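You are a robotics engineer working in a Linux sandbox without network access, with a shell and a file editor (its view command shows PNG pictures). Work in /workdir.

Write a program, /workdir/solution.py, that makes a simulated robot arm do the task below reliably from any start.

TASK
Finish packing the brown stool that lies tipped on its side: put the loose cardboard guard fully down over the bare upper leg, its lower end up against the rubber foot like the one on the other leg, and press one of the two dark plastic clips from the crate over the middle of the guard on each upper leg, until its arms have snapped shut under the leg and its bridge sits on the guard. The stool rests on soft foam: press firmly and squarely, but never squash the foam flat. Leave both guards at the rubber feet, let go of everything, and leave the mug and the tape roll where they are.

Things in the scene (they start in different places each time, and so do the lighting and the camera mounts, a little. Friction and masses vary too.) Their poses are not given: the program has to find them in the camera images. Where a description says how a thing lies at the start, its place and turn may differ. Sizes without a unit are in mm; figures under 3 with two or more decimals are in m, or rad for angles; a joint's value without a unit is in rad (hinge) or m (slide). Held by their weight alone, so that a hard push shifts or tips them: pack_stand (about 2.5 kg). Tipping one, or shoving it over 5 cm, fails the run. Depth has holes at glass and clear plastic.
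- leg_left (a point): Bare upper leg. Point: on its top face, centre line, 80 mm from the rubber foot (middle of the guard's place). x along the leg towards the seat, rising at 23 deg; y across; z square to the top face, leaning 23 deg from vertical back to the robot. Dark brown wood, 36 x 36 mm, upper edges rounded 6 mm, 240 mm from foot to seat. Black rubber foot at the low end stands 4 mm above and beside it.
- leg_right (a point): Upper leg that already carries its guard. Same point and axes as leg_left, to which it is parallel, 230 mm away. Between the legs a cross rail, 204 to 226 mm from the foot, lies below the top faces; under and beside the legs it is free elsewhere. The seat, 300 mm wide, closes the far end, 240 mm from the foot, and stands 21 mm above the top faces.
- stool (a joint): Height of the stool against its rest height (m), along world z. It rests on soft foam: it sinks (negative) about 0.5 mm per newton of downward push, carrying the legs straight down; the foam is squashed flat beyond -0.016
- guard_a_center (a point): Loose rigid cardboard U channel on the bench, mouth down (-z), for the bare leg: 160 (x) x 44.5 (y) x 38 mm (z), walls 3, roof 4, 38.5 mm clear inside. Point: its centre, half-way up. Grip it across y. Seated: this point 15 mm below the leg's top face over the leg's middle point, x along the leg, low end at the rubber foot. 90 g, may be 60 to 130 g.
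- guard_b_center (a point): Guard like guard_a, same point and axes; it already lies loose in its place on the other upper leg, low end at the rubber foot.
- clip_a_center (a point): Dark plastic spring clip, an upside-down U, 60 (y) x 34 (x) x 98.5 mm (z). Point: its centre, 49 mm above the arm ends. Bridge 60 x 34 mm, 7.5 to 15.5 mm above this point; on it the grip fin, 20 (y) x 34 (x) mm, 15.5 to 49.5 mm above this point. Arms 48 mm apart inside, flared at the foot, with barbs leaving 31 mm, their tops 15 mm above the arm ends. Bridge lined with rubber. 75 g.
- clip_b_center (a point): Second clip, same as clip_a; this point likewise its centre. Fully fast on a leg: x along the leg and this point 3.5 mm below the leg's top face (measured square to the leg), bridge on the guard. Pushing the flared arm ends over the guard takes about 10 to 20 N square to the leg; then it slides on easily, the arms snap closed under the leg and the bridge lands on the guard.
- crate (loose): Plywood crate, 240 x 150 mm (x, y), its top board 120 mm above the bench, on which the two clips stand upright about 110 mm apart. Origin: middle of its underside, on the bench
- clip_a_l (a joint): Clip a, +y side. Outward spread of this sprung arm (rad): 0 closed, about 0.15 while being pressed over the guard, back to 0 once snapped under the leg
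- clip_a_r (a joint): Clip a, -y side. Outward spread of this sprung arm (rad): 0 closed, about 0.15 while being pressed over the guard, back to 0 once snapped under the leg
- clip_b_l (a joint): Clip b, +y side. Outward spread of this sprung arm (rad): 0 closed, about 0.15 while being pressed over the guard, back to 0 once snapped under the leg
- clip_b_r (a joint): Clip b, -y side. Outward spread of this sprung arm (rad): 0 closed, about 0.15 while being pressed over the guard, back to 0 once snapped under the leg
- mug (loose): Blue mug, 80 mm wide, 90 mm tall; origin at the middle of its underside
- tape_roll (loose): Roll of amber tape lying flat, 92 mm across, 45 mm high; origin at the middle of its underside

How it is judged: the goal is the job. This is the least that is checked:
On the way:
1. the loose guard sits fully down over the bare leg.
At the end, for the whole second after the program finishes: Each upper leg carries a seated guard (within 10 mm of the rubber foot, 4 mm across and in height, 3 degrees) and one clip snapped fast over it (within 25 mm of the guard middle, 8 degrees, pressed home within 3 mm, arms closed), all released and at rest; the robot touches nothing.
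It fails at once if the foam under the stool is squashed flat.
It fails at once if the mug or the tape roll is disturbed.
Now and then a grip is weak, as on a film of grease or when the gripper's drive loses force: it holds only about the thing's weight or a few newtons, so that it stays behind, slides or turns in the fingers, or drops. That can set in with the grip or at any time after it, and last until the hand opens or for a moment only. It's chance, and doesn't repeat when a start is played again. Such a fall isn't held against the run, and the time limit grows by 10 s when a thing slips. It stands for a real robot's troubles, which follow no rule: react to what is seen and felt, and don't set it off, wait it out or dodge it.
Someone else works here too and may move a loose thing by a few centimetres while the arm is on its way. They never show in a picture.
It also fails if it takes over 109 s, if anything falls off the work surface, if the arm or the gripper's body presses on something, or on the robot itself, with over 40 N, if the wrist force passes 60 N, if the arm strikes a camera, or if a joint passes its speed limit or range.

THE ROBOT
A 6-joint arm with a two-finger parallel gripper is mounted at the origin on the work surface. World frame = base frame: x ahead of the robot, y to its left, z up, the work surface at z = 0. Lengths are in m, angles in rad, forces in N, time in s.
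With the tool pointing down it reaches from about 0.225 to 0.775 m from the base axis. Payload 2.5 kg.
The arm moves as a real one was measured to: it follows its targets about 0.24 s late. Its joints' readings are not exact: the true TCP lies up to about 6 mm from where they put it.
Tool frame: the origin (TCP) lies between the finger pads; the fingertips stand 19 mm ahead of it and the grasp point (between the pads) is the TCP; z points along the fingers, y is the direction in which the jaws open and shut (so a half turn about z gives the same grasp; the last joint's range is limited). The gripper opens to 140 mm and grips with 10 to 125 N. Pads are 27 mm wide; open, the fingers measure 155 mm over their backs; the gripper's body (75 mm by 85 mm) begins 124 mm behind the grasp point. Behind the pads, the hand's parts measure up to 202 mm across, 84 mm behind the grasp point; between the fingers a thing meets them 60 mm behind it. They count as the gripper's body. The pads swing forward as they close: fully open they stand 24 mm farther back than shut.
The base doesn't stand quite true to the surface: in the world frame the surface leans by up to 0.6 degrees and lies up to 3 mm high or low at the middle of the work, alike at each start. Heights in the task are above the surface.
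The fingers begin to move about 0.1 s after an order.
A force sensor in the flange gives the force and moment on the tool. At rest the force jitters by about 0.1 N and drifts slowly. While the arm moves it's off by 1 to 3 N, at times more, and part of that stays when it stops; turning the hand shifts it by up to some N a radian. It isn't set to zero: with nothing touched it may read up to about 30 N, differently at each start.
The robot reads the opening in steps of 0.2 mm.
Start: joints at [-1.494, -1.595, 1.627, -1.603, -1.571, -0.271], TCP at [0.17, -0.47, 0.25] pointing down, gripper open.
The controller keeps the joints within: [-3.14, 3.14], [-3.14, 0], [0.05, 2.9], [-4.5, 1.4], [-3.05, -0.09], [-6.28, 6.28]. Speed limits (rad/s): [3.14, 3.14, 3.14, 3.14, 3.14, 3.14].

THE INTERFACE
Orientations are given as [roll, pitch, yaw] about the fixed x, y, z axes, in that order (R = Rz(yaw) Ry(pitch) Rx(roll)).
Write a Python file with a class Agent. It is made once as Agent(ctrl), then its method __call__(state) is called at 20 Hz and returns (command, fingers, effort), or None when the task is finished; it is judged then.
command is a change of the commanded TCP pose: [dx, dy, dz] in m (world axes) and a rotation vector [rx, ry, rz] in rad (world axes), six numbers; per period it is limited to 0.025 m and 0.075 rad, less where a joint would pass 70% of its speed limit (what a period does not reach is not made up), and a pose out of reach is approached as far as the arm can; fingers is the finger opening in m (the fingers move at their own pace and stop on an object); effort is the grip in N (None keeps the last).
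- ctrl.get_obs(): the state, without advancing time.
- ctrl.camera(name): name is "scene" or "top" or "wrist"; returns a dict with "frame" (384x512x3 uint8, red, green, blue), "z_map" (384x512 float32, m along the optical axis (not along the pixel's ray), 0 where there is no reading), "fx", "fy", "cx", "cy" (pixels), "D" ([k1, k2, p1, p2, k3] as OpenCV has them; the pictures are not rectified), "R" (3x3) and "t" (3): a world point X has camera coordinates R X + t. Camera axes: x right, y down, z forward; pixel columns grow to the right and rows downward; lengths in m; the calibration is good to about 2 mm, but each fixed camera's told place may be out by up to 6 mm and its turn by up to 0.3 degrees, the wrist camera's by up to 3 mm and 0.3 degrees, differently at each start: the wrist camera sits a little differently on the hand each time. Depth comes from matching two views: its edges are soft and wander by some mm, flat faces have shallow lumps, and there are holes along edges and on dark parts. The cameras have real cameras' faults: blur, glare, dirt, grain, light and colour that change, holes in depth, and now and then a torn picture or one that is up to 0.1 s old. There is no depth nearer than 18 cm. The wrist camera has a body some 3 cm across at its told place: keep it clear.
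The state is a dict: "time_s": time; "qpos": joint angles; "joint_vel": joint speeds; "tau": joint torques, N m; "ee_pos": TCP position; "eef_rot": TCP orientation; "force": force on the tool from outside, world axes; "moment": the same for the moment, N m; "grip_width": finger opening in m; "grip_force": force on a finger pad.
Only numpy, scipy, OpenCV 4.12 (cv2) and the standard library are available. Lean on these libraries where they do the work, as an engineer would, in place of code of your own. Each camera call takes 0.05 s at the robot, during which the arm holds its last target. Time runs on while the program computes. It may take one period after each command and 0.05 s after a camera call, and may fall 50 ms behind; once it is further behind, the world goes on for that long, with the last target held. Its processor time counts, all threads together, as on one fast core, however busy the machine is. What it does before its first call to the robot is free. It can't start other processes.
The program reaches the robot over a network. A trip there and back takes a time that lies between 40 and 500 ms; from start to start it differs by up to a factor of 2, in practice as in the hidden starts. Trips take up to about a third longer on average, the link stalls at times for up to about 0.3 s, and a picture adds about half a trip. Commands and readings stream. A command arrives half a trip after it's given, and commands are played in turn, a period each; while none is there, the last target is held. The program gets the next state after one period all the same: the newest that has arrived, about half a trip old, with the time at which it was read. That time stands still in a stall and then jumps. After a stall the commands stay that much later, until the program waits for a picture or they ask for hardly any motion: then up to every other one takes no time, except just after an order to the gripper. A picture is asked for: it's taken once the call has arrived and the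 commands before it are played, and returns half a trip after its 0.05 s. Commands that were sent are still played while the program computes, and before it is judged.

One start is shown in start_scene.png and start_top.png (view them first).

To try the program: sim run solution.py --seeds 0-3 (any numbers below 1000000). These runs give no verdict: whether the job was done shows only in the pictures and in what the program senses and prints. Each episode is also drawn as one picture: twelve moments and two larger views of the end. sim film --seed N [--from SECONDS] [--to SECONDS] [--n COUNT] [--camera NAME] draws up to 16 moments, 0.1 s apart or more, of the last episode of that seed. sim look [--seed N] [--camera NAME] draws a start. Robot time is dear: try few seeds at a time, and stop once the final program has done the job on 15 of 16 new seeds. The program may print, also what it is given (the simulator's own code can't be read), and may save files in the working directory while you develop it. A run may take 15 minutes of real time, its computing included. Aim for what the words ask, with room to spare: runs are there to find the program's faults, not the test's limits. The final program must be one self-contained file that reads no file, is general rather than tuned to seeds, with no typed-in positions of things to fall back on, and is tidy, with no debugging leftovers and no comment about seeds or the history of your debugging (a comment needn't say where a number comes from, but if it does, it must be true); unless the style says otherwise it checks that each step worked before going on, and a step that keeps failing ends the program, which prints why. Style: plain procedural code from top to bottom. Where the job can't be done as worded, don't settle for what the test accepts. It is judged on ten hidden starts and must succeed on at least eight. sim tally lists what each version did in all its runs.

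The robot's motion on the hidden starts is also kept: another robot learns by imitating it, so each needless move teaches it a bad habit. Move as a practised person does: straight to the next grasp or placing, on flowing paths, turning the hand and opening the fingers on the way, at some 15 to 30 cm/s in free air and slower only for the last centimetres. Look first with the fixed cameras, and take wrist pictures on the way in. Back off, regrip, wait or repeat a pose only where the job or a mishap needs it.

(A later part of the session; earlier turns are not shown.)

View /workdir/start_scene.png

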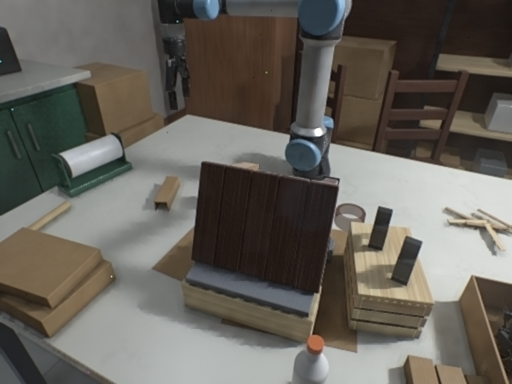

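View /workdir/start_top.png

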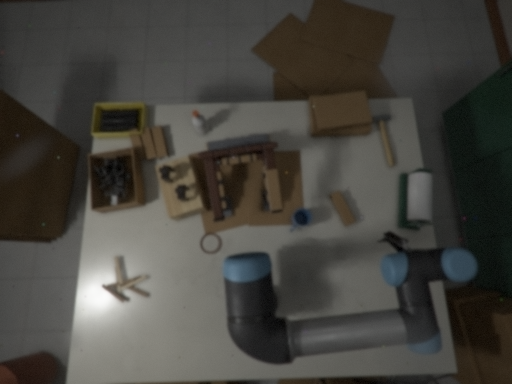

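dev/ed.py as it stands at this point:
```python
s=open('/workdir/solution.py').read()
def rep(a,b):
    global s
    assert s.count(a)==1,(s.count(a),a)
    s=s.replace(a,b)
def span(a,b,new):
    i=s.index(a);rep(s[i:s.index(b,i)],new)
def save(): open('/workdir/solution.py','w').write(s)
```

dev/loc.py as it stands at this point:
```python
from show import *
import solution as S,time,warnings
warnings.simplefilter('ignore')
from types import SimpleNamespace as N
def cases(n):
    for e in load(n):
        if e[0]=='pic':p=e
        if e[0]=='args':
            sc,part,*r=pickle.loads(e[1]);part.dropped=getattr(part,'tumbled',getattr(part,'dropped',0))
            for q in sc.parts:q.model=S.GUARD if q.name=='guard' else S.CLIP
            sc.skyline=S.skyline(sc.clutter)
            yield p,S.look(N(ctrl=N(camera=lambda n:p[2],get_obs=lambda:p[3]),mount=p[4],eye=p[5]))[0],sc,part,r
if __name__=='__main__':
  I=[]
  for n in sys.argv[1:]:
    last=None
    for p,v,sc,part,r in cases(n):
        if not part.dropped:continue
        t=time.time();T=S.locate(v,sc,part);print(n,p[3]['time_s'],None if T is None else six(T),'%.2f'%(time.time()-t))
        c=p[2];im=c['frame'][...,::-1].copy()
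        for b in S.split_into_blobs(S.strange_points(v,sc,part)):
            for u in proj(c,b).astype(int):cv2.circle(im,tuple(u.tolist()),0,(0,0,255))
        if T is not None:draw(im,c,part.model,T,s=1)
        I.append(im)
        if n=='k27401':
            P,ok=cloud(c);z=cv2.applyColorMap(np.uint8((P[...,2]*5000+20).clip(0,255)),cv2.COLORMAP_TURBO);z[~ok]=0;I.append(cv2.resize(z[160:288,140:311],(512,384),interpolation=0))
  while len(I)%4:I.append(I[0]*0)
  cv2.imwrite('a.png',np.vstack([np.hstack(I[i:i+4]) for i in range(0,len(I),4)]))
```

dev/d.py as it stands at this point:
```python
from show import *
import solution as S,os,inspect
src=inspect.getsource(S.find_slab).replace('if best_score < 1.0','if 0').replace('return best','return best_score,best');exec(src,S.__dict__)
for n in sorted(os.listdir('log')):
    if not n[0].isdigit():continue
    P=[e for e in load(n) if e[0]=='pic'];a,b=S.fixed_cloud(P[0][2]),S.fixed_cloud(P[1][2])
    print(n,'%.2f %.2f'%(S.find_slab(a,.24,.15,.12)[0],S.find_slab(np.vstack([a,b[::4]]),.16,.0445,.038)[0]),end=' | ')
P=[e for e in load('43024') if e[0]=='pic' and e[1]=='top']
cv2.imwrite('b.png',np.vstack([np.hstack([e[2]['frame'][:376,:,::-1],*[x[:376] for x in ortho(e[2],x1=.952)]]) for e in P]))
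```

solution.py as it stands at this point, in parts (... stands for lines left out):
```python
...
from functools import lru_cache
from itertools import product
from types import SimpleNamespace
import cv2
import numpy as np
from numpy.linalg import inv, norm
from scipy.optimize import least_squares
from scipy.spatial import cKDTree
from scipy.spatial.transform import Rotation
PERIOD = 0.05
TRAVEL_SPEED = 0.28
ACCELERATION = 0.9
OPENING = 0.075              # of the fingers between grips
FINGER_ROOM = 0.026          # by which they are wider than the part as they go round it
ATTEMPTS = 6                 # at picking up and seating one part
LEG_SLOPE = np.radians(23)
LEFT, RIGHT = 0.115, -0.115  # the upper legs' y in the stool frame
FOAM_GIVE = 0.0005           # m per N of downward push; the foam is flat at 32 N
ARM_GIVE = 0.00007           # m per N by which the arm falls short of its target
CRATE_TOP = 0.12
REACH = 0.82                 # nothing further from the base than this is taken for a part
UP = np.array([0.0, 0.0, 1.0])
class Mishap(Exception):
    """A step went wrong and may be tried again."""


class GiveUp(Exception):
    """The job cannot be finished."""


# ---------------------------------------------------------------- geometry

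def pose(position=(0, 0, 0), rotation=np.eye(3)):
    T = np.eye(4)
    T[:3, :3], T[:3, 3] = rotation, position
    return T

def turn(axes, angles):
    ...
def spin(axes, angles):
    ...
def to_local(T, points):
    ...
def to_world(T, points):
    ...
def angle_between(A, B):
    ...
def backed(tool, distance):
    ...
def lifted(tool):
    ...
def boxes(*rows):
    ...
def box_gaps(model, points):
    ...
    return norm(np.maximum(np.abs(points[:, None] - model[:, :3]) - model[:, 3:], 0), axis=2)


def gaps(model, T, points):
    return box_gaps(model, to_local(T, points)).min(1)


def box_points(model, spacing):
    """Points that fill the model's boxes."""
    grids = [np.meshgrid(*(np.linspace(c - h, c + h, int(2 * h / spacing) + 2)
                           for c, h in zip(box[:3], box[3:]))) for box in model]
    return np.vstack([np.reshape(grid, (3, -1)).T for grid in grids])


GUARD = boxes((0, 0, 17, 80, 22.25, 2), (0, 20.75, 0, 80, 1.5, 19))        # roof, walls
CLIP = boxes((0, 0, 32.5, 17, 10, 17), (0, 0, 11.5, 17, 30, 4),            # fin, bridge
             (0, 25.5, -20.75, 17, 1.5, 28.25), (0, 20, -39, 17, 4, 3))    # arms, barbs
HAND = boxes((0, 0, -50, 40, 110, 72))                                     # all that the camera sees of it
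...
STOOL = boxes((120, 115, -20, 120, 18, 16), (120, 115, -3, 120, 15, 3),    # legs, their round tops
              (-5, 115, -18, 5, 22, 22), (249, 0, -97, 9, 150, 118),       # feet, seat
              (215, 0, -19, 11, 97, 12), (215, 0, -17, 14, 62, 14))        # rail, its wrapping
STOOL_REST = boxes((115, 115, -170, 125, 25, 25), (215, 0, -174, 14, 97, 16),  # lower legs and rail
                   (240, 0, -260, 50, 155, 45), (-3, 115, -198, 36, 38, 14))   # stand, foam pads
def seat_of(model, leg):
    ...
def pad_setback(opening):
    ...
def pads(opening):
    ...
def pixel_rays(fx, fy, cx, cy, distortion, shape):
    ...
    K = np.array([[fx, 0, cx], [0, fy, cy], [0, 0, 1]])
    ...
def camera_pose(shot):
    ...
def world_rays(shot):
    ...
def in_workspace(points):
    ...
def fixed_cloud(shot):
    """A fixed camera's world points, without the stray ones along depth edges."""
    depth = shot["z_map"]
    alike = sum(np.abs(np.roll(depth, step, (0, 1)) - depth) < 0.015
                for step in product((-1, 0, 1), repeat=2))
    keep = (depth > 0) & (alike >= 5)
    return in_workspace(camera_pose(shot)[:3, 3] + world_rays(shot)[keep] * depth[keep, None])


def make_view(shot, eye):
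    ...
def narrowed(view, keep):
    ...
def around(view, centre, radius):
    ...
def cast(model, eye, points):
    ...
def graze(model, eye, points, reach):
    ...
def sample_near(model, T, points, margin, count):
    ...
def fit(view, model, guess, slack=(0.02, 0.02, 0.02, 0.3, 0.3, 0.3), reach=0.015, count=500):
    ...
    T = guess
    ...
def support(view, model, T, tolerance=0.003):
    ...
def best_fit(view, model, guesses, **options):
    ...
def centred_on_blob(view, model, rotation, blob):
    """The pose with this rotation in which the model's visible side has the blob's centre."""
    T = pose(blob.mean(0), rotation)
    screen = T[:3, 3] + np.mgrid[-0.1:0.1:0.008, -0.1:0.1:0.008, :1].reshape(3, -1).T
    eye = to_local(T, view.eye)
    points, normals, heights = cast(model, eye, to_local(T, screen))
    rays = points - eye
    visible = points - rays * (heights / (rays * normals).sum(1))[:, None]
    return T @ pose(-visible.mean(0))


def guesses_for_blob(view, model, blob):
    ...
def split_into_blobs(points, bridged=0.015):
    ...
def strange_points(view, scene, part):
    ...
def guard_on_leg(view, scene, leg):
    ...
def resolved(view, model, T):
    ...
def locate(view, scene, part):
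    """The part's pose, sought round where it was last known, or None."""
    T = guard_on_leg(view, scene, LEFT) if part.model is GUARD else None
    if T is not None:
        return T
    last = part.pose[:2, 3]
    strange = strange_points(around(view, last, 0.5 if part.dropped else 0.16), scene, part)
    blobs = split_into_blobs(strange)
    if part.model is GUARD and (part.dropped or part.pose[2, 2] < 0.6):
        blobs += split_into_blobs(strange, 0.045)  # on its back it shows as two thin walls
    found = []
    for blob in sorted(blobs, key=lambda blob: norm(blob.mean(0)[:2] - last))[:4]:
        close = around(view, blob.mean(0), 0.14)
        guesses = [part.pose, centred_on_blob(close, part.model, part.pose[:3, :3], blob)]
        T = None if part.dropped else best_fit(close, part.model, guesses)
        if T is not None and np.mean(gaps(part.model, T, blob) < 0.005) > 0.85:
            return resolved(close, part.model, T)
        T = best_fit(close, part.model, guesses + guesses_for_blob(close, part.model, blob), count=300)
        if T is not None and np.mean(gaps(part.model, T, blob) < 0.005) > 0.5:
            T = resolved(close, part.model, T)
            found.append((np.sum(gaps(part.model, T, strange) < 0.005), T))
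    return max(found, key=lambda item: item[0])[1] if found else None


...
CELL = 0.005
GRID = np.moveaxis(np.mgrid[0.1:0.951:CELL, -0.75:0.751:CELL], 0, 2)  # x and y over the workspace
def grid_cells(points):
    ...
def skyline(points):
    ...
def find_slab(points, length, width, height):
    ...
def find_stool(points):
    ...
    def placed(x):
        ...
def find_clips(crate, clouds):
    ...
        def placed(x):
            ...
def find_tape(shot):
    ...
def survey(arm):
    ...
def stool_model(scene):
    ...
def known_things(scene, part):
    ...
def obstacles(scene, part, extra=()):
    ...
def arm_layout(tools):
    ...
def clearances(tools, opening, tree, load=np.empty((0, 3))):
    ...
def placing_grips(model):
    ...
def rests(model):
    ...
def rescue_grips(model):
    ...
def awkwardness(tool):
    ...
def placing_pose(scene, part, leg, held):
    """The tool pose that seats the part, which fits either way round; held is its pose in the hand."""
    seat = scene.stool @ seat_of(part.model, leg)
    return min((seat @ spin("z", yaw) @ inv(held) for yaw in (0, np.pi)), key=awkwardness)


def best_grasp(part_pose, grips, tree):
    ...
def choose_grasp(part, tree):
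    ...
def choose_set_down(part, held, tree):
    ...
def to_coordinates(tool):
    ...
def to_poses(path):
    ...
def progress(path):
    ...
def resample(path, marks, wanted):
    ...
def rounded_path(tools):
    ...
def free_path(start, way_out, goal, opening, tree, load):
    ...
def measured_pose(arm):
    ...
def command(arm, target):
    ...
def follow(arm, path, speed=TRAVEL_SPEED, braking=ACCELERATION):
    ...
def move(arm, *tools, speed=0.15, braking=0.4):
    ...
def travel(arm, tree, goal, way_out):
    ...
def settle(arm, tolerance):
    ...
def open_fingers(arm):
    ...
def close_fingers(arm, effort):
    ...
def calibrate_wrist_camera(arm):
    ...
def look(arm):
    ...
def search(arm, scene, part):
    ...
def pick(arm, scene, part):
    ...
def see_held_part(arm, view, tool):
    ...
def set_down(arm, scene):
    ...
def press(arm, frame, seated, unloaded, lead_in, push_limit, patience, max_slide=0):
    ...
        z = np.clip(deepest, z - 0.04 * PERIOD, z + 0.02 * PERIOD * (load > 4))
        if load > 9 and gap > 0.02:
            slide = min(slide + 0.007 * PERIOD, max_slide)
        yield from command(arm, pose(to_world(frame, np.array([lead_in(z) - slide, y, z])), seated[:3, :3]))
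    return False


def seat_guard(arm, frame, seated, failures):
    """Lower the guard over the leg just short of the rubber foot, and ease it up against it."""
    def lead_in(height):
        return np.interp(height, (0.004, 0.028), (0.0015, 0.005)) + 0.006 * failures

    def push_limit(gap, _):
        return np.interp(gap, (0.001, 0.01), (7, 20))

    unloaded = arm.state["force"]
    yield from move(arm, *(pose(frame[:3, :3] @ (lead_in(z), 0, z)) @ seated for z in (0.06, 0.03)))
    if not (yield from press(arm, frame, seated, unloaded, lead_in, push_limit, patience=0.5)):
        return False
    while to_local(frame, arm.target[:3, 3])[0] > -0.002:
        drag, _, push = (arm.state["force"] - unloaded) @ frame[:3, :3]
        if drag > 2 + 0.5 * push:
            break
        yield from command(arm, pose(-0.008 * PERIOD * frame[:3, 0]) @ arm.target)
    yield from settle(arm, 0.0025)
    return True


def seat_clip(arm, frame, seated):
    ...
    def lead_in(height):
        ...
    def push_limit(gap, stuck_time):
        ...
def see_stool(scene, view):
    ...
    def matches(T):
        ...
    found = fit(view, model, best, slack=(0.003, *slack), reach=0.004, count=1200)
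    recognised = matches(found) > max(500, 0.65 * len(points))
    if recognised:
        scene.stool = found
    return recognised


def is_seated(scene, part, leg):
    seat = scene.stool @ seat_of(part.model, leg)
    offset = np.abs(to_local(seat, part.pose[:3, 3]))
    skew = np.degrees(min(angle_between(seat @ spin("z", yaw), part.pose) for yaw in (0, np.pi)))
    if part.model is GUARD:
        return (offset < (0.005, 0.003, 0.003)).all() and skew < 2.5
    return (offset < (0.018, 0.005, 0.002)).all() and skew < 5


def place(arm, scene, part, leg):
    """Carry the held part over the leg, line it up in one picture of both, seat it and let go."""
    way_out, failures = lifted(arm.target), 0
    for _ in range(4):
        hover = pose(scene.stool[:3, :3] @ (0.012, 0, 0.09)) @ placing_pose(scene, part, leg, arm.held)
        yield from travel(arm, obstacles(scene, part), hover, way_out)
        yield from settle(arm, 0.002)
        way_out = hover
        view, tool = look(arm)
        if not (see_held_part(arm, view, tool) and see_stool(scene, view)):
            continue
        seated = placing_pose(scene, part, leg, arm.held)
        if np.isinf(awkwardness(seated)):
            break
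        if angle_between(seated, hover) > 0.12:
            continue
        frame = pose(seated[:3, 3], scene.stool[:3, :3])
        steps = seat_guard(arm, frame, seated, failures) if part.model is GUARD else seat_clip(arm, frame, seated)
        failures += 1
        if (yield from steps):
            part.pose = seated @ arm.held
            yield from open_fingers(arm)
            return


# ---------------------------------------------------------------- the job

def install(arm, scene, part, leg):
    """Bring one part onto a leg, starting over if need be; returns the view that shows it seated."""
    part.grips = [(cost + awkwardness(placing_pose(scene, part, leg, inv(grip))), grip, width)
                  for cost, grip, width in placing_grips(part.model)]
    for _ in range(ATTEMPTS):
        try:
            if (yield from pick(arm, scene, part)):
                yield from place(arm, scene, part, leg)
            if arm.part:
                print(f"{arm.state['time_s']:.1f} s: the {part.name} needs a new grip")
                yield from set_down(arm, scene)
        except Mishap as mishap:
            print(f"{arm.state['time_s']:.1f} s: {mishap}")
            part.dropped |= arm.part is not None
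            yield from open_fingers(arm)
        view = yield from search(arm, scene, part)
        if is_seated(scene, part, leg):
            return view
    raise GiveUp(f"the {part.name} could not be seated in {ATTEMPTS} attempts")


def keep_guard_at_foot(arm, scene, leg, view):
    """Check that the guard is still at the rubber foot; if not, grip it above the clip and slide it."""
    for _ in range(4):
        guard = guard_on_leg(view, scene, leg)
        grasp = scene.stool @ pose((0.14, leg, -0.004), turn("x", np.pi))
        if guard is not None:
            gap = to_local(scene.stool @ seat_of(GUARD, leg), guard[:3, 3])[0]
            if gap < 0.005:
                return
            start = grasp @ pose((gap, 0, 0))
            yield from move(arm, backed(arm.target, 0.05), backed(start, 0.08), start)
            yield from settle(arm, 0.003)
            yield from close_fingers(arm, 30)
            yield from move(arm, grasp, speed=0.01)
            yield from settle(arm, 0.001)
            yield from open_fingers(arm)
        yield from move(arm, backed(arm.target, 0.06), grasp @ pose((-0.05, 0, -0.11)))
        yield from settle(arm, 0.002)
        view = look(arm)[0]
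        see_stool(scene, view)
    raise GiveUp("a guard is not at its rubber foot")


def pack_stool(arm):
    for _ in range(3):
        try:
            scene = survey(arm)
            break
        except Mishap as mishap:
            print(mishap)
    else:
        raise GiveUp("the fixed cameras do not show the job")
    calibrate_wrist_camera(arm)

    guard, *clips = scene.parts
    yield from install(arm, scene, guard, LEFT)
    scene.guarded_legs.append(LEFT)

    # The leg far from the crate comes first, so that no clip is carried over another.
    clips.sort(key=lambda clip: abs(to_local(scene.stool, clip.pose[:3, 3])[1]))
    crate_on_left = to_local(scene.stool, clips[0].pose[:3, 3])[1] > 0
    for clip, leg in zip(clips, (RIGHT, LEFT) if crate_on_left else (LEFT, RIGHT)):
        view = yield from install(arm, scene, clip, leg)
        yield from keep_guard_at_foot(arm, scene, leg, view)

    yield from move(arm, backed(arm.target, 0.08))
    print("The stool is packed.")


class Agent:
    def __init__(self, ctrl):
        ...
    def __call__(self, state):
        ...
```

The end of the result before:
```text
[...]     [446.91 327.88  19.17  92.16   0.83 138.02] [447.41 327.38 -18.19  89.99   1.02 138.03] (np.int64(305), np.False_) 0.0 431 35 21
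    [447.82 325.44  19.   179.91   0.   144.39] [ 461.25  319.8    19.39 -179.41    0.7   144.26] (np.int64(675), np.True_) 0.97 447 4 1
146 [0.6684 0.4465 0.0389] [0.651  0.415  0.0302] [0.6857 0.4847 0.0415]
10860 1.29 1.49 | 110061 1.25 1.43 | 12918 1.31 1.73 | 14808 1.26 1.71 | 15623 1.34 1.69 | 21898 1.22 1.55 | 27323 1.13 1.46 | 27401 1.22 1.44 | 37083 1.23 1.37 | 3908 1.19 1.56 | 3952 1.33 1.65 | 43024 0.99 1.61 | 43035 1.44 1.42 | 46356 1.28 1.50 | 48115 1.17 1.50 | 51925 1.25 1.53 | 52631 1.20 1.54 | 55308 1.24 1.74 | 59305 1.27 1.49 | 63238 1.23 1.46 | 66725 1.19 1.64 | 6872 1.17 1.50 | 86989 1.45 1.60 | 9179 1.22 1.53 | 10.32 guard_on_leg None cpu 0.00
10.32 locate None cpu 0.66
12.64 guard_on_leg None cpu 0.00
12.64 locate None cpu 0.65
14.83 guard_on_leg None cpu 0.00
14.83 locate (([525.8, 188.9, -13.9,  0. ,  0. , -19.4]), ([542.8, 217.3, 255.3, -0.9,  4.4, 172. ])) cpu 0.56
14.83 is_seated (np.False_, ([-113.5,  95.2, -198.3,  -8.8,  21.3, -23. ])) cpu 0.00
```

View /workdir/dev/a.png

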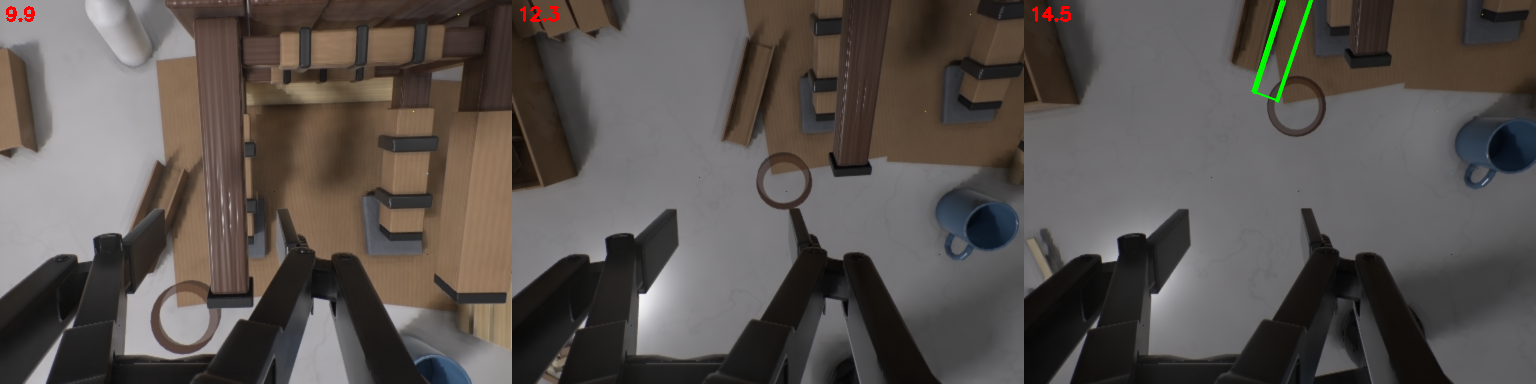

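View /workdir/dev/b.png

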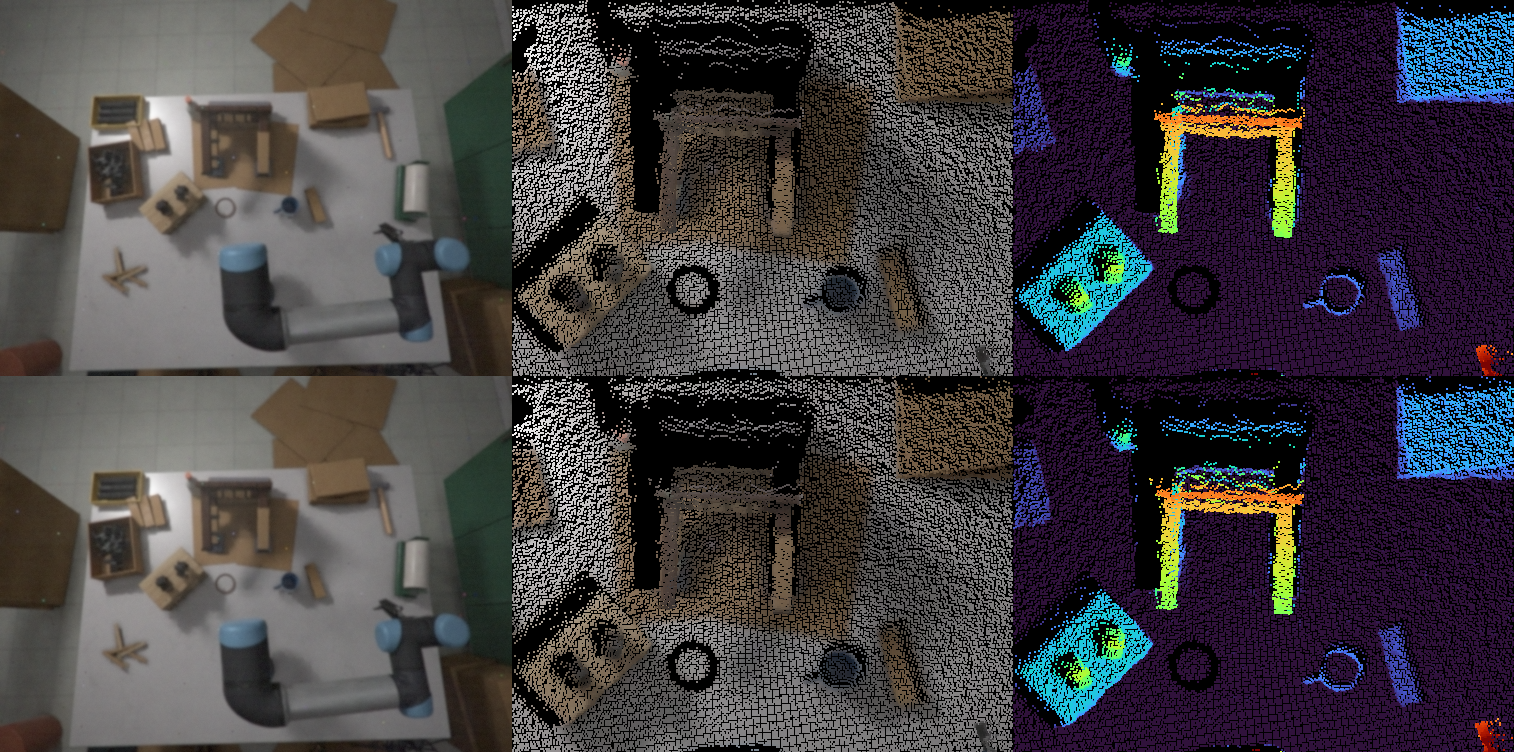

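```bash
cd /workdir/dev; cp log/52631 log/k52631; python3 - <<'E'
from ed import *
rep('''    return T @ pose(-visible.mean(0))
''','''    T = T @ pose(-visible.mean(0))
    return pose((np.percentile(blob[:, 2], 97) - height_range(model, T)[1]) * UP) @ T
''')
rep("visible side has the blob's centre.","visible side has the blob's centre and top.")
rep('def box_points','''def height_range(model, T):
    centres, extents = to_world(T, model[:, :3])[:, 2], model[:, 3:] @ np.abs(T[2, :3])
    return (centres - extents).min(), (centres + extents).max()


def box_points''')
rep('''        if T is not None and np.mean(gaps(part.model, T, blob) < 0.005) > 0.5:''','''        if (T is not None and np.mean(gaps(part.model, T, blob) < 0.005) > 0.5
                and height_range(part.model, T)[0] > -0.012):''')
rep('''    return in_workspace(camera_pose(shot)[:3, 3] + world_rays(shot)[keep] * depth[keep, None])
''','''    points = in_workspace(camera_pose(shot)[:3, 3] + world_rays(shot)[keep] * depth[keep, None])
    terms = np.c_[points[:, :2], np.ones(len(points))]
    for band in (0.025, 0.012):
        bench = np.abs(points[:, 2]) < band
        points[:, 2] -= terms @ np.linalg.lstsq(terms[bench][::5], points[bench, 2][::5], rcond=None)[0]
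    return points
''')
rep("A fixed camera's world points, without the stray ones along depth edges.","A fixed camera's points, as heights above the bench, without the strays along depth edges.")
rep('best_score < 1.0','best_score < 0.75')
save()
E
sed -i 's/best_score < 1.0/best_score < 0.75/' d.py; python3 d.py; echo; python3 loc.py k27401 m27401 k52631 k110061 k63238 k6872; cat > e.py <<'E'
from loc import *
import os
for n in sorted(os.listdir('log')):
    if not n[0].isdigit():continue
    L=load(n);P={e[1]:e for e in L[::-1] if e[0]=='pic'}
    arm=N(ctrl=N(camera=lambda n:P[n][2]),state=P['top'][3]);arm.target=S.measured_pose(arm);sc=S.survey(arm)
    St=[e[2] for e in L if e[0]=='fit' and len(e[1])>8]
    out=[]
    for p,v,s2,part,r in cases(n):
        if part.dropped:continue
        t=time.time();T=S.locate(v,s2,part);out.append('%s%.2f'%('NONE' if T is None else '' if T[2,2]>.9 else 'T',time.time()-t))
    if St:print(n,six(np.linalg.inv(sc.stool@S.pose((.08,.115,0)))@St[0]@S.pose((.08,.115,0))).round(1),*out)
E
python3 e.py
```

```text
10860 1.30 1.51 | 110061 1.26 1.45 | 12918 1.30 1.74 | 14808 1.25 1.71 | 15623 1.32 1.71 | 21898 1.22 1.60 | 27323 1.16 1.50 | 27401 1.22 1.47 | 37083 1.23 1.39 | 3908 1.19 1.63 | 3952 1.32 1.64 | 43024 1.21 1.73 | 43035 1.44 1.53 | 46356 1.28 1.51 | 48115 1.18 1.48 | 51925 1.23 1.50 | 52631 1.22 1.53 | 55308 1.23 1.74 | 59305 1.28 1.55 | 63238 1.23 1.49 | 66725 1.19 1.62 | 6872 1.17 1.51 | 86989 1.45 1.60 | 9179 1.23 1.54 | 
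k27401 9.2167 [461.48 319.97  19.17 180.     0.   144.32] 0.68
m27401 9.3167 [446.03 290.11  30.22 -90.46  -6.57 -40.26] 0.66
k52631 10.325 None 0.68
k52631 12.6417 [569.72 224.26  22.97 180.     0.   -15.87] 0.82
k52631 14.8333 [ 535.73  235.86   22.3  -177.2    -2.89  -16.17] 0.68
k110061 37.0583 [494.34 -52.46  15.2  110.98 -90.     0.  ] 0.20
k110061 39.075 None 0.18
k110061 41.2417 [492.39 -53.01  14.66 108.72 -90.     0.  ] 0.23
k63238 22.9583 None 0.16
k63238 25.0083 [ 524.09 -364.86  172.93    0.      0.     62.99] 0.30
k6872 9.7417 None 0.50
k6872 11.6 None 0.27
k6872 13.6333 [438.28 382.51  17.61   0.     0.   -18.96] 0.39
10860 [ 1.6 -2.8  3.7  0.3 -0.4  1.6] 0.11 0.11 0.03
110061 [-1.6 -2.1  5.5 -0.  -0.8  1.3] 0.10 0.11 NONE0.01 0.03 0.04 T0.05 T0.07 T0.06 T0.08 T0.06 T0.08 T0.06 T0.08 T0.06 T0.08
12918 [ 7.1 -7.3  2.8  0.  -0.6  1.3] 0.10 0.03 0.04 0.04 0.04
14808 [-7.8 -1.3  6.6  0.3 -0.7  1.9] 0.11 0.03 0.04 0.05 0.05 0.05
15623 [ 1.2  4.3  2.9 -0.  -0.4  1.4] 0.10 0.11 0.03
21898 [ 3.  -5.4  2.9 -0.1 -0.6  1. ] 0.12 0.03 0.04 0.04 0.04 0.04
27323 [-3.3 -6.8  5.6  0.1 -0.5  1.5] 0.11 0.11 0.03
37083 [-0.8  5.8  6.   0.2 -0.6  1.8] 0.12 0.11 0.03 0.04 T0.06 T0.08 T0.04 0.04
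3908 [ 2.7  5.   3.4 -0.2 -0.5  1.1] 0.11 0.11 0.03 0.04 0.04 0.05
3952 [ 0.4  3.1  3.6  0.1 -0.5  1.5] 0.10 0.03 0.04 0.04 0.04 0.05
43024 [ 3.1  0.3  2.7  0.5 -0.7  1.9] 0.12 0.12 0.03
43035 [-1.5 -1.1  6.5  0.4 -0.6  1.7] 0.12 0.11 0.03
46356 [ 2.7  2.1  2.5 -0.  -0.5  1.2] 0.11 0.03 0.04 0.06 0.04 0.05
48115 [-2.4 -1.   4.   0.3 -0.6  1.3] 0.12 0.03 0.04 0.05 0.04 0.05
51925 [ 2.5 -8.3  2.7  0.1 -0.4  1.6] 0.11 0.03 0.04 0.05 0.04 0.05
55308 [ 1.1  0.6  3.7  0.1 -0.7  1.7] 0.11 0.03 0.04 0.05 0.04 0.05
59305 [-2.5 -6.9  5.3  0.1 -0.9  1.2] 0.11 0.12 0.03
63238 [-0.  -2.1  3.9  0.5 -0.5  2. ] 0.11 0.03 0.04 0.04 0.05
66725 [ 3.4  0.9  2.2 -0.  -0.4  1.2] 0.13 0.03 0.05 0.05 0.04 0.05
6872 [ 6.1 -5.3  0.1 -0.2 -0.4  1. ] 0.12 0.11 0.03
86989 [ 1.2  4.6  5.   0.2 -0.7  1.3] 0.11 0.11 0.03
9179 [ 1.1  0.7  2.3  0.5 -0.6  2.1] 0.11 0.03 0.04 0.05 0.04 0.05
```

```bash
cd /workdir/dev; python3 - <<'E'
from ed import *
rep('''        view = yield from search(arm, scene, part)
        if is_seated(scene, part, leg):
''','''        view = yield from search(arm, scene, part)
        if norm(seat_offset(scene, part.model, part.pose, leg)) < 0.03 and not is_seated(scene, part, leg):
            yield from look_at_leg(arm, scene, leg)  # it may be the stool that has shifted
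            view = yield from search(arm, scene, part)
        if is_seated(scene, part, leg):
''')
rep('def is_seated(','''def look_at_leg(arm, scene, leg):
    """Draw the empty hand back to where it sees the whole leg, and update the stool's pose."""
    yield from move(arm, backed(arm.target, 0.06), scene.stool @ pose((0.09, leg, 0.11), turn("x", np.pi)))
    yield from settle(arm, 0.002)
    view = look(arm)[0]
    see_stool(scene, view)
    return view


def seat_offset(scene, model, T, leg):
    return to_local(scene.stool @ seat_of(model, leg), T[:3, 3])


def is_seated(''')
rep('''    seat = scene.stool @ seat_of(part.model, leg)
    offset = np.abs(to_local(seat, part.pose[:3, 3]))
    skew = np.degrees(min(angle_between(seat @''','''    offset = np.abs(seat_offset(scene, part.model, part.pose, leg))
    skew = np.degrees(min(angle_between(scene.stool @''')
span('''        grasp = scene.stool @ pose((0.14''','    raise GiveUp("a guard is not','''        if guard is not None:
            gap = seat_offset(scene, GUARD, guard, leg)[0]
            if gap < 0.005:
                return
            report(arm, f"a guard is {gap * 1000:.0f} mm from its rubber foot")
            home = scene.stool @ pose((0.14, leg, -0.004), turn("x", np.pi))
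            grasp = home @ pose((gap, 0, 0))
            yield from move(arm, backed(arm.target, 0.05), backed(grasp, 0.08), grasp)
            yield from settle(arm, 0.003)
            yield from close_fingers(arm, 30)
            yield from move(arm, home, speed=0.01)
            yield from settle(arm, 0.001)
            yield from open_fingers(arm)
        view = yield from look_at_leg(arm, scene, leg)
''')
rep('''print(f"{arm.state['time_s']:.1f} s: the {part.name} needs a new grip")''','report(arm, f"the {part.name} needs a new grip")')
rep('''print(f"{arm.state['time_s']:.1f} s: {mishap}")''','report(arm, mishap)')
rep('            print(mishap)','            report(arm, mishap)')
rep('''# ---------------------------------------------------------------- geometry''','''def report(arm, message):
    print(f"{arm.state['time_s']:.1f} s: {message}")


# ---------------------------------------------------------------- geometry''')
span('def place(','# ------','''def place(arm, scene, part, leg):
    """Carry the part over the leg, line it up in one picture of both, seat it and let go.

    If it cannot be seated with this grip, it is still held afterwards.
    """
    way_out, jams = lifted(arm.target), 0
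    for _ in range(5):
        hover = pose(scene.stool[:3, :3] @ (0.012, 0, 0.09)) @ placing_pose(scene, part, leg, arm.held)
        yield from travel(arm, obstacles(scene, part), hover, hover if way_out is None else way_out)
        yield from settle(arm, 0.002)
        way_out = None
        view, tool = look(arm)
        if not (see_held_part(arm, view, tool) and see_stool(scene, view)):
            report(arm, f"the {part.name} and the leg are not both clearly seen")
            continue
        seated = placing_pose(scene, part, leg, arm.held)
        if np.isinf(awkwardness(seated)) or jams == 3:
            return
        if angle_between(seated, hover) > 0.12:
            report(arm, f"the {part.name} has turned in the fingers")
            continue
        frame = pose(seated[:3, 3], scene.stool[:3, :3])
        if part.model is GUARD:
            home = yield from seat_guard(arm, frame, seated, jams)
        else:
            home = yield from seat_clip(arm, frame, seated)
        if home:
            yield from open_fingers(arm)
            return
        jams += 1
        report(arm, f"the {part.name} jammed on its way onto the leg")


''')
import ed
ed.s=ed.s.replace('seated, failures)','seated, jams)').replace('0.006 * failures','0.006 * jams')
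save()
E
awk 'length>110{print FILENAME":"NR": "length}' ../solution.py; sed -n '/-- planning/,$p' ../solution.py | head -420
```

```bash
cd /workdir; (sim run dev/drop.py --seeds 22 & sim run dev/drop.py --seeds 11 & sim run dev/drop.py --seeds 13; wait) | grep -v -e 'weak False'
```

```text
../solution.py:644: 116
# ---------------------------------------------------------------- planning

def arm_layout(tools):
    """For each tool pose: joint angles, points along the wrist and forearm, and if it is in reach."""
    pointing = tools[:, :3, 2]
    wrist = tools[:, :3, 3] - 0.325 * pointing
    radius = norm(wrist[:, :2], axis=1)
    base = np.arctan2(wrist[:, 1], wrist[:, 0]) - np.arcsin(np.minimum(0.134 / radius, 1))
    side = np.c_[-np.sin(base), np.cos(base), np.zeros(len(base))]
    ahead = np.cross(pointing, side)
    bend = norm(ahead, axis=1)
    knuckle = wrist - 0.1 * ahead / bend[:, None]
    forearm_end = knuckle - 0.127 * side
    chord = knuckle - 0.134 * side - 0.163 * UP
    span = norm(chord, axis=1, keepdims=True)
    along = (span ** 2 + 0.392 ** 2 - 0.425 ** 2) / (2 * span)
    across = np.sqrt(np.maximum(0.392 ** 2 - along ** 2, 0))
    elbow = forearm_end + (across * np.cross(chord, side) - along * chord) / span
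    links = np.concatenate([np.linspace(wrist, knuckle, 3), np.linspace(knuckle, forearm_end, 3)[1:],
                            np.linspace(forearm_end, elbow, 7)[1:]]).swapaxes(0, 1)
    radial = np.cross(side, UP)
    upper, fore, hand = (np.unwrap(np.arctan2(-v[:, 2], (v * radial).sum(1)))
                         for v in (elbow - 0.163 * UP, forearm_end - elbow, ahead))
    twist = np.unwrap(np.arctan2(-(tools[:, :3, 1] * ahead).sum(1), (tools[:, :3, 0] * ahead).sum(1)))
    joints = np.c_[base, upper, fore - upper, hand - fore - np.pi / 2,
                   -np.arctan2(bend, (pointing * side).sum(1)), twist]
    return joints, links, (span[:, 0] < 0.8) & (span[:, 0] > 0.25) & (radius > 0.19) & (bend > 0.45)


def clearances(tools, opening, tree, load=np.empty((0, 3))):
    """Free space round each of the balls that cover the arm, the hand and its load, per tool pose."""
    y, z = opening / 2, -pad_setback(opening)
    finger = [(x, y + 0.003, z + dz, 0.006) for x in (-0.009, 0.009) for dz in (0.014, -0.005, -0.025)]
    finger += [(0, y + 0.012, z - 0.045, 0.015), (0, y + 0.015, z - 0.065, 0.018),
               (0, y / 2 + 0.03, -0.105, 0.025), (0, 0.045, -0.145, 0.025)]
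    body = [(0, 0, -0.1, 0.028), (0.072, 0.023, -0.204, 0.028)]  # inner links, camera
    body += [(0, 0, -dz, 0.048) for dz in (0.16, 0.2, 0.24, 0.28)]
    hand = np.vstack([finger, np.multiply(finger, (1, -1, 1, 1)), body,
                      np.c_[load, np.full(len(load), 0.005)]])
    links = arm_layout(tools)[1]
    centres = np.concatenate([hand[:, :3] @ tools[:, :3, :3].swapaxes(1, 2) + tools[:, None, :3, 3],
                              links], axis=1)
    distances = np.minimum(tree.query(centres, distance_upper_bound=0.08)[0], centres[..., 2] + 0.005)
    return np.minimum(distances, 0.08) - np.r_[hand[:, 3], np.full(links.shape[1], 0.05)]


def placing_grips(model):
    """Ways to hold a part that let it be put on a leg: (cost, tool pose on the part, width)."""
    for pitch, quarter in product(np.radians((0, 15, -15, 30, -30, 50, -50)), range(4)):
        aim = spin("ZYX", (quarter * np.pi / 2, pitch, np.pi))
        if model is CLIP:  # on the fin, the fingertips just clear of the bridge
            tips = 0.019 * np.cos(pitch) + 0.0135 * abs(np.sin(pitch))
            point = (*(-0.013 * aim[:2, 2]), 0.017 + tips)
            yield 3 * abs(pitch) + 3 * (quarter % 2), pose(point) @ aim, (0.02, 0.034)[quarter % 2]
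        elif quarter % 2 == 0:
            for shift in (0, 0.02, -0.02, 0.04, -0.04):
                yield 3 * abs(pitch) + 30 * abs(shift), pose((shift, 0, 0.008)) @ aim, 0.0445


def rests(model):
    """Ways a part can lie: (the axis that is up, height of its centre, cost of starting from there)."""
    x, y, z = np.eye(3)
    if model is GUARD:
        return [(z, 0.019, 0), (x, 0.08, 2), (-x, 0.08, 2), (y, 0.022, 8), (-y, 0.022, 8), (-z, 0.019, 8)]
    return [(z, 0.049, 0), (x, 0.017, 2), (-x, 0.017, 2), (y, 0.031, 4), (-y, 0.031, 4)]


def rescue_grips(model):
    """Ways to hold a part just to move it; the cheap ones let it be set down a better way up."""
    x, y, z = np.eye(3)
    if model is GUARD:
        holds = [(jaws, shift * x, width) for (jaws, width), shift
                 in product(((y, 0.0445), (z, 0.038)), (0.03, -0.03, 0.06, -0.06))]
    else:
        holds = [(y, 0.0115 * z, 0.06), (x, 0.02 * z, 0.034)]
    for (jaws, point, width), sign, angle in product(holds, (1, -1), np.radians(range(0, 360, 15))):
        pointing = Rotation.from_rotvec(angle * jaws).apply(np.roll(jaws, 1))
        if model is GUARD and pointing @ point > 0.01:
            continue  # its long end would meet the palm
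        cost = min((cost for up, _, cost in rests(model) if pointing @ up < -0.7), default=9)
        aim = np.column_stack([np.cross(sign * jaws, pointing), sign * jaws, pointing])
        yield cost + 10 * norm(point), pose(point - 0.014 * pointing, aim), width


def awkwardness(tool):
    """Cost of a tool pose: the best points down, with the camera on the far side of the hand."""
    tilt = np.arccos(np.clip(-tool[2, 2], -1, 1))
    if tilt > np.radians(62) or not arm_layout(np.array([tool, backed(tool, 0.09)]))[2].all():
        return np.inf
    return tilt + 0.3 * abs(to_coordinates(tool)[5])


def placing_pose(scene, part, leg, held):
    """The tool pose that seats the part, which fits either way round; held is its pose in the hand."""
    seat = scene.stool @ seat_of(part.model, leg)
    return min((seat @ spin("z", yaw) @ inv(held) for yaw in (0, np.pi)), key=awkwardness)


def best_grasp(part_pose, grips, tree):
    """Cost, tool pose and width of the grip with the best mix of free space and easy motion."""
    options = [(cost + awkwardness(part_pose @ grip), part_pose @ grip, width) for cost, grip, width in grips]
    best = np.inf, None, None
    for cost, tool, width in sorted(options, key=lambda option: option[0]):
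        if cost >= best[0]:
            break
        way_in = np.array([backed(tool, distance) for distance in (0, 0.02, 0.05, 0.09, 0.14)])
        free = clearances(way_in, width + FINGER_ROOM, tree).min(0)
        cost += 100 * np.maximum(0.012 - free, 0).sum() + 1000 * max(-free.min(), 0)
        if cost < best[0] and free.min() > -0.002:
            best = cost, tool, width
    return best


def choose_grasp(part, tree):
    """Tool pose and width to grip the part with, and whether that grip can take it to the leg."""
    for grips in (part.grips, rescue_grips(part.model)):
        _, tool, width = best_grasp(part.pose, grips, tree)
        if tool is not None:
            return tool, width, grips is part.grips
    raise GiveUp(f"the {part.name} lies where the hand cannot get at it")


def choose_set_down(part, held, tree):
    """A tool pose that sets the held part on a free bit of bench, handy for the next grasp."""
    spots = GRID[::10, ::10].reshape(-1, 2)
    spots = spots[(np.abs(norm(spots, axis=1) - 0.48) < 0.12) & (spots[:, 0] > 0.15) & (np.abs(spots[:, 1]) < 0.48)]
    room = cKDTree(tree.data[::3, :2]).query(spots)[0]
    spot_costs = 2 * norm(spots - part.pose[:2, 3], axis=1) + 30 * np.maximum(0.16 - room, 0)
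    options = []
    for i, (up, height, cost), yaw in product(np.argsort(spot_costs)[:3], rests(part.model),
                                              np.radians(range(0, 360, 45))):
        lying = pose((*spots[i], height), turn("z", yaw) @ Rotation.align_vectors(UP, up)[0].as_matrix())
        options.append((cost + spot_costs[i] + awkwardness(lying @ inv(held)), lying))
    options.sort(key=lambda option: option[0])
    for next_grips in (part.grips, [grip for grip in rescue_grips(part.model) if grip[0] < 3]):
        for cost, lying in options:
            if (np.isfinite(cost) and np.isfinite(best_grasp(lying, [(0, inv(held), 0.06)], tree)[0])
                    and best_grasp(lying, next_grips, tree)[0] < 9):
                return lying @ inv(held)
    raise Mishap(f"there is no good way to set the {part.name} down")


def to_coordinates(tool):
    """A tool pose as position, tilt (a level rotation vector) and yaw: paths are drawn in these."""
    x, y, z, w = Rotation.from_matrix(tool[:3, :3] @ turn("x", np.pi)).as_quat(canonical=True)
    yaw = 2 * np.arctan2(z, w)
    tilt = (Rotation.from_quat((x, y, z, w)) * Rotation.from_euler("z", -yaw)).as_rotvec()
    return np.r_[tool[:3, 3], tilt[:2], yaw]


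def to_poses(path):
    tools = np.tile(np.eye(4), (len(path), 1, 1))
    rotations = Rotation.from_rotvec(path[:, 3:] * (1, 1, 0)) * Rotation.from_rotvec(path[:, 3:] * UP)
    tools[:, :3, :3], tools[:, :3, 3] = rotations.as_matrix() @ turn("x", np.pi), path[:, :3]
    return tools


def progress(path):
    """Distance along a path, with turns of the hand and the joints counted so as to bound their speed."""
    steps = np.diff(path, axis=0)
    joint_steps = np.abs(np.diff(arm_layout(to_poses(path))[0], axis=0)).max(1)
    sizes = np.max([norm(steps[:, :3], axis=1), 0.21 * norm(steps[:, 3:], axis=1), 0.16 * joint_steps], 0)
    return np.r_[0, np.cumsum(sizes + 1e-9)]


def resample(path, marks, wanted):
    return np.column_stack([np.interp(wanted, marks, column) for column in path.T])


def rounded_path(tools):
    """A path from the first tool pose to the last that rounds the corners at the others."""
    corners = [to_coordinates(tools[0])]
    for corner in map(to_coordinates, tools[1:]):
        if norm(corner - corners[-1]) > 1e-6:
            corners.append(corner)
    pieces, u = [np.array(corners[:1])], np.linspace(0, 1, 20)[:, None]
    for before, corner, after in zip(corners, corners[1:], corners[2:]):
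        start, end = (corner + (other - corner) * 0.12 / max(norm((other - corner)[:3]), 0.24)
                      for other in (before, after))
        pieces.append(np.linspace(pieces[-1][-1], start, 20))
        pieces.append((1 - u) ** 2 * start + 2 * u * (1 - u) * corner + u ** 2 * end)
    return np.vstack(pieces + [np.linspace(pieces[-1][-1], corners[-1], 20)])


def free_path(start, way_out, goal, opening, tree, load):
    """The lowest arch from start, by way_out, to goal that keeps clear of the obstacles."""
    best_cost, best = np.inf, None
    lowest = min(way_out[2, 3], goal[2, 3])
    for height in np.arange(lowest, max(lowest, 0.52) + 0.01, 0.04):
        tops = [pose(max(height - T[2, 3], 0) * UP) @ T for T in (way_out, goal)]
        path = rounded_path([start, way_out, *tops, goal])
        marks = progress(path)
        if marks[-1] > best_cost:
            break
        wanted = np.linspace(0, marks[-1], int(marks[-1] / 0.02) + 2)
        free = clearances(to_poses(resample(path, marks, wanted)), opening, tree, load)
        needed = np.minimum(free[0] + 0.2 * wanted[:, None], free[-1] + 0.2 * wanted[::-1, None])
        shortfall = np.maximum(np.minimum(needed, 0.03) - free, 0).max(1)
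        cost = marks[-1] + np.sum(3 * shortfall + 1000 * shortfall ** 2)
        if cost < best_cost:
            best_cost, best = cost, path
    return best


# ---------------------------------------------------------------- moving

def measured_pose(arm):
    return pose(arm.state["ee_pos"], turn("xyz", arm.state["eef_rot"]))


def command(arm, target):
    """Send one period's change of target, and notice if the held part is gone from the fingers."""
    rotation = Rotation.from_matrix(target[:3, :3] @ arm.target[:3, :3].T).as_rotvec()
    change = np.r_[target[:3, 3] - arm.target[:3, 3], rotation]
    arm.target = target
    yield change, arm.opening, arm.effort
    part = arm.part
    if part and arm.state["grip_force"] > 1:
        part.pose = measured_pose(arm) @ arm.held
    if part and arm.state["grip_width"] < arm.part_width - 0.008:
        raise Mishap(f"the {part.name} slipped out of the fingers")


def follow(arm, path, speed=TRAVEL_SPEED, braking=ACCELERATION):
    """Run along a path from rest to rest; if the hand hits something, draw back."""
    marks = progress(path)
    fine = marks[-1] * (1 - np.cos(np.linspace(0, np.pi, 200))) / 2
    speeds = np.minimum(speed, np.sqrt(2 * np.minimum(ACCELERATION * fine, braking * (fine[-1] - fine))))
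    times = np.r_[0, np.cumsum(2 * np.diff(fine) / (speeds[1:] + speeds[:-1]))]
    ticks = np.linspace(0, times[-1], int(times[-1] / PERIOD) + 2)
    targets = to_poses(resample(path, marks, np.interp(ticks, times, fine)))
    usual_force = arm.state["force"]
    for count, target in enumerate(targets[1:]):
        yield from command(arm, target)
        if norm(arm.state["force"] - usual_force) > 20 and count > 12:
            for earlier in targets[count::-1][:16]:
                yield from command(arm, earlier)
            raise Mishap("the hand ran into something")
        usual_force = 0.85 * usual_force + 0.15 * arm.state["force"]


def move(arm, *tools, speed=0.15, braking=0.4):
    yield from follow(arm, rounded_path([arm.target, *tools]), speed, braking)


def travel(arm, tree, goal, way_out):
    load = to_world(arm.held, box_points(arm.part.model, 0.045))[::2] if arm.part else np.empty((0, 3))
    opening = max(arm.opening, arm.state["grip_width"]) if arm.part else arm.opening
    yield from follow(arm, free_path(arm.target, way_out, goal, opening, tree, load))


def settle(arm, tolerance):
    """Wait for the lagging arm to come within a tolerance of its target."""
    for _ in range(30):
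        now = measured_pose(arm)
        if norm(now[:3, 3] - arm.target[:3, 3]) + 0.15 * angle_between(now, arm.target) < tolerance:
            return
        yield from command(arm, arm.target)
    arm.target = measured_pose(arm)  # the controller has cut a command short


def open_fingers(arm):
    if arm.opening == 0:
        arm.opening = max(OPENING, arm.state["grip_width"] + FINGER_ROOM)
    arm.part = None
    for _ in range(30):
        if arm.state["grip_width"] > arm.opening - 0.002:
            return
        yield from command(arm, arm.target)


def close_fingers(arm, effort):
    arm.opening, arm.effort = 0.0, effort
    touching = 0
    for _ in range(30):
        yield from command(arm, arm.target)
        touching += arm.state["grip_force"] > 0.2 or arm.state["grip_width"] < 0.004
        if touching == 3:
            return


def calibrate_wrist_camera(arm):
    """Note the camera's told mount, and its error from where it sees the finger pads."""
    shot = arm.ctrl.camera("wrist")
    camera = camera_pose(shot)
    seen = fit(make_view(shot, camera[:3, 3]), pads(arm.state["grip_width"]), arm.target,
               slack=(0.005,) * 3 + (1e-4,) * 3, reach=0.007)
    arm.mount = inv(arm.target) @ camera
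    arm.eye = to_local(seen, camera[:3, 3])


def look(arm):
    """A wrist view without the fingers, and the tool pose from which it was taken."""
    shot = arm.ctrl.camera("wrist")
    arm.state = arm.ctrl.get_obs()
    tool = camera_pose(shot) @ inv(arm.mount)
    fingers = pads(arm.state["grip_width"])
    view = make_view(shot, to_world(tool, arm.eye))
    return narrowed(view, lambda points: gaps(fingers, tool, points) > 0.003), tool


# ---------------------------------------------------------------- picking up

def search(arm, scene, part):
    """See where a part has got to: from where the hand is, else from further back, else from on high."""
    last = part.pose[:3, 3]
    viewpoints = [arm.target]
    if norm(arm.target[:3, 3] - last) < 0.07:
        viewpoints.append(backed(arm.target, 0.07))
    for offset in ((-0.08, 0), (-0.2, 0), (-0.1, 0.18), (-0.1, -0.18), (0.08, 0)):
        spot = last[:2] + offset
        spot *= np.clip(norm(spot), 0.3, 0.62) / norm(spot)
        viewpoints.append(pose((*spot, 0.38), turn("x", np.pi)))
    for count, viewpoint in enumerate(viewpoints):
        if count:
            yield from travel(arm, obstacles(scene, part), viewpoint, backed(arm.target, 0.02))
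        yield from settle(arm, 0.003)
        view = look(arm)[0]
        found = locate(view, scene, part)
        if found is not None:
            part.pose, part.dropped = found, False
            return view
        part.dropped |= count > 0
    raise GiveUp(f"the {part.name} is nowhere to be seen")


def pick(arm, scene, part):
    """Go to the part, see exactly where it lies and grip it; returns whether it can go to the leg so."""
    grasp, width, direct = choose_grasp(part, obstacles(scene, part))
    astride = any(norm(other.pose[:3, 3] - arm.target[:3, 3]) < 0.075 for other in scene.parts)
    way_out = backed(arm.target, 0.05) if astride else arm.target
    for _ in range(3):
        arm.opening = max(OPENING, width + FINGER_ROOM)
        yield from travel(arm, obstacles(scene, None), backed(grasp, 0.075), way_out)
        yield from settle(arm, 0.004)
        view, tool = look(arm)
        found = locate(view, scene, part)
        if found is None:
            raise Mishap(f"the {part.name} is not where it was")
        part.pose = found
        others = strange_points(view, scene, part)
        others = others[(gaps(part.model, found, others) > 0.012) & (gaps(HAND, tool, others) > 0)]
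        grasp, width, direct = choose_grasp(part, obstacles(scene, part, split_into_blobs(others)))
        aside, twist = norm(to_local(grasp, tool[:3, 3])[:2]), angle_between(tool, grasp)
        if aside < 0.06 and twist < 0.7:
            break
        way_out = arm.target
    else:
        raise Mishap(f"the {part.name} looks different each time")

    arm.opening = width + FINGER_ROOM
    yield from move(arm, backed(grasp, min(0.05 + aside + 0.04 * twist, 0.075)), grasp)
    yield from settle(arm, 0.006)
    yield from close_fingers(arm, part.effort if direct else 45)
    if abs(arm.state["grip_width"] - width) > 0.006:
        raise Mishap(f"the fingers did not close on the {part.name}")
    arm.part, arm.part_width, arm.held = part, width, inv(grasp) @ part.pose
    return direct


def see_held_part(arm, view, tool):
    """Measure the part's pose in the hand; it may have slid or turned between the pads."""
    jaw = np.abs(arm.held[1, :3]) > 0.7
    slack = np.r_[np.where(jaw, 0.0002, 0.02), np.where(jaw, 0.3, 0.005)]
    close = narrowed(view, lambda points: norm(points - tool[:3, 3], axis=1) < 0.2)
    model = arm.part.model
    found = best_fit(close, model, [tool @ arm.held], slack=slack)
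    if found is None or angle_between(found, tool @ arm.held) > 0.1:
        slips = [pose((0, 0, slide), turn("y", angle))
                 for slide, angle in product((0, 0.015), np.radians(range(-80, 81, 20)))]
        found = best_fit(close, model, [tool @ slip @ arm.held for slip in slips], slack=slack, count=250)
    if found is not None:
        arm.held = inv(tool) @ found
    return found is not None


def set_down(arm, scene):
    """Set the held part down on the bench, the best way up that this grip allows, and let go."""
    part = arm.part
    tree = obstacles(scene, part)
    tool = choose_set_down(part, arm.held, tree)
    yield from travel(arm, tree, pose(0.04 * UP) @ tool, lifted(arm.target))
    yield from move(arm, pose(0.007 * UP) @ tool)
    yield from settle(arm, 0.002)
    unloaded = arm.state["force"]
    while arm.target[2, 3] > tool[2, 3] - 0.005 and (arm.state["force"] - unloaded)[2] < 4:
        yield from command(arm, pose(-0.006 * PERIOD * UP) @ arm.target)
    yield from command(arm, measured_pose(arm))
    part.pose = arm.target @ arm.held
    yield from open_fingers(arm)


# ---------------------------------------------------------------- placing

def press(arm, frame, seated, unloaded, lead_in, push_limit, patience, max_slide=0):
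    """Press the held part square to the leg until it is home; returns whether it got there.

    The arm answers half a second late, so the target is never put further ahead of the measured
    pose than the foam can take up within push_limit(gap still to go, time stuck). lead_in(height)
    is the offset along the leg. A part that binds is also slid towards the foot, which breaks the
    friction. Across the leg the hand yields to the force it feels.
    """
    _, y, z = to_local(frame, arm.target[:3, 3])
    stuck_time = slide = 0
    for _ in range(round(8 / PERIOD)):
        force = arm.state["force"] - unloaded
        _, sideways, push = force @ frame[:3, :3]
        height = to_local(frame, arm.state["ee_pos"])[2]
        gap = height + FOAM_GIVE * force[2] * np.cos(LEG_SLOPE)
        limit = push_limit(gap, stuck_time)
        load = max(push, force[2] / np.cos(LEG_SLOPE))
        if load > 0.75 * limit:
            if gap < 0.005:
                return True
            stuck_time += PERIOD
        if stuck_time > patience or gap < -0.012 or abs(sideways) > 25:
            return False
        y += 8e-6 * (sideways - np.clip(sideways, -2, 2))
        deepest = height - ARM_GIVE * limit - (limit - load) * FOAM_GIVE * np.cos(LEG_SLOPE) ** 2
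        if load > limit:
```

```text
seed 13: ran (27.36 s, 1.42 s of it while the program computed)
  peaks (forces smoothed over 0.04 s; joint_speed as a share of its limit): {'wrist_N': 12.99, 'joint_speed': 0.3}; upsets: ['guard_a was moved 32 mm at 3.6 s']
  printed:
    log 110061
    drop clip 19
       weak True 21.475 travel 15.0 [ 565.3 -326.4  366.4]
    22.0 s: the clip slipped out of the fingers
    Stopped: the clip lies where the hand cannot get at it
seed 13 drawn, picture: /workdir/pics/film_46_13.png
1 run
seed 22: ran (41.66 s, 2.81 s of it while the program computed)
  peaks (forces smoothed over 0.04 s; joint_speed as a share of its limit): {'wrist_N': 23.4, 'joint_speed': 0.55}
  printed:
    log 52631
    drop guard 24
       weak True 9.0583 travel 0.0 [540.9 206.  272.5]
    9.4 s: the guard slipped out of the fingers
    17.4 s: the guard needs a new grip
    32.8 s: the guard jammed on its way onto the leg
    Stopped: test over, RECOVERED
seed 22 drawn, picture: /workdir/pics/film_45_22.png
1 run
seed 11: ran (73.46 s, 6.27 s of it while the program computed)
  peaks (forces smoothed over 0.04 s; joint_speed as a share of its limit): {'wrist_N': 19.0, 'joint_speed': 0.54}
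  printed:
    log 27401
    drop guard 20
       weak True 8.3167 travel 0.0 [411.1 284.3 237.2]
    8.6 s: the guard slipped out of the fingers
       weak True 18.1083 settle 0.0 [487.8 249.2 269.6]
    18.1 s: the guard slipped out of the fingers
    39.4 s: the guard needs a new grip
    52.8 s: the guard and the leg are not both clearly seen
    53.5 s: the guard and the leg are not both clearly seen
    54.0 s: the guard and the leg are not both clearly seen
    54.3 s: the guard and the leg are not both clearly seen
    54.6 s: the guard and the leg are not both clearly seen
    54.6 s: the guard needs a new grip
    Stopped: test over, RECOVERED
seed 11 drawn, picture: /workdir/pics/film_44_11.png
1 run
```

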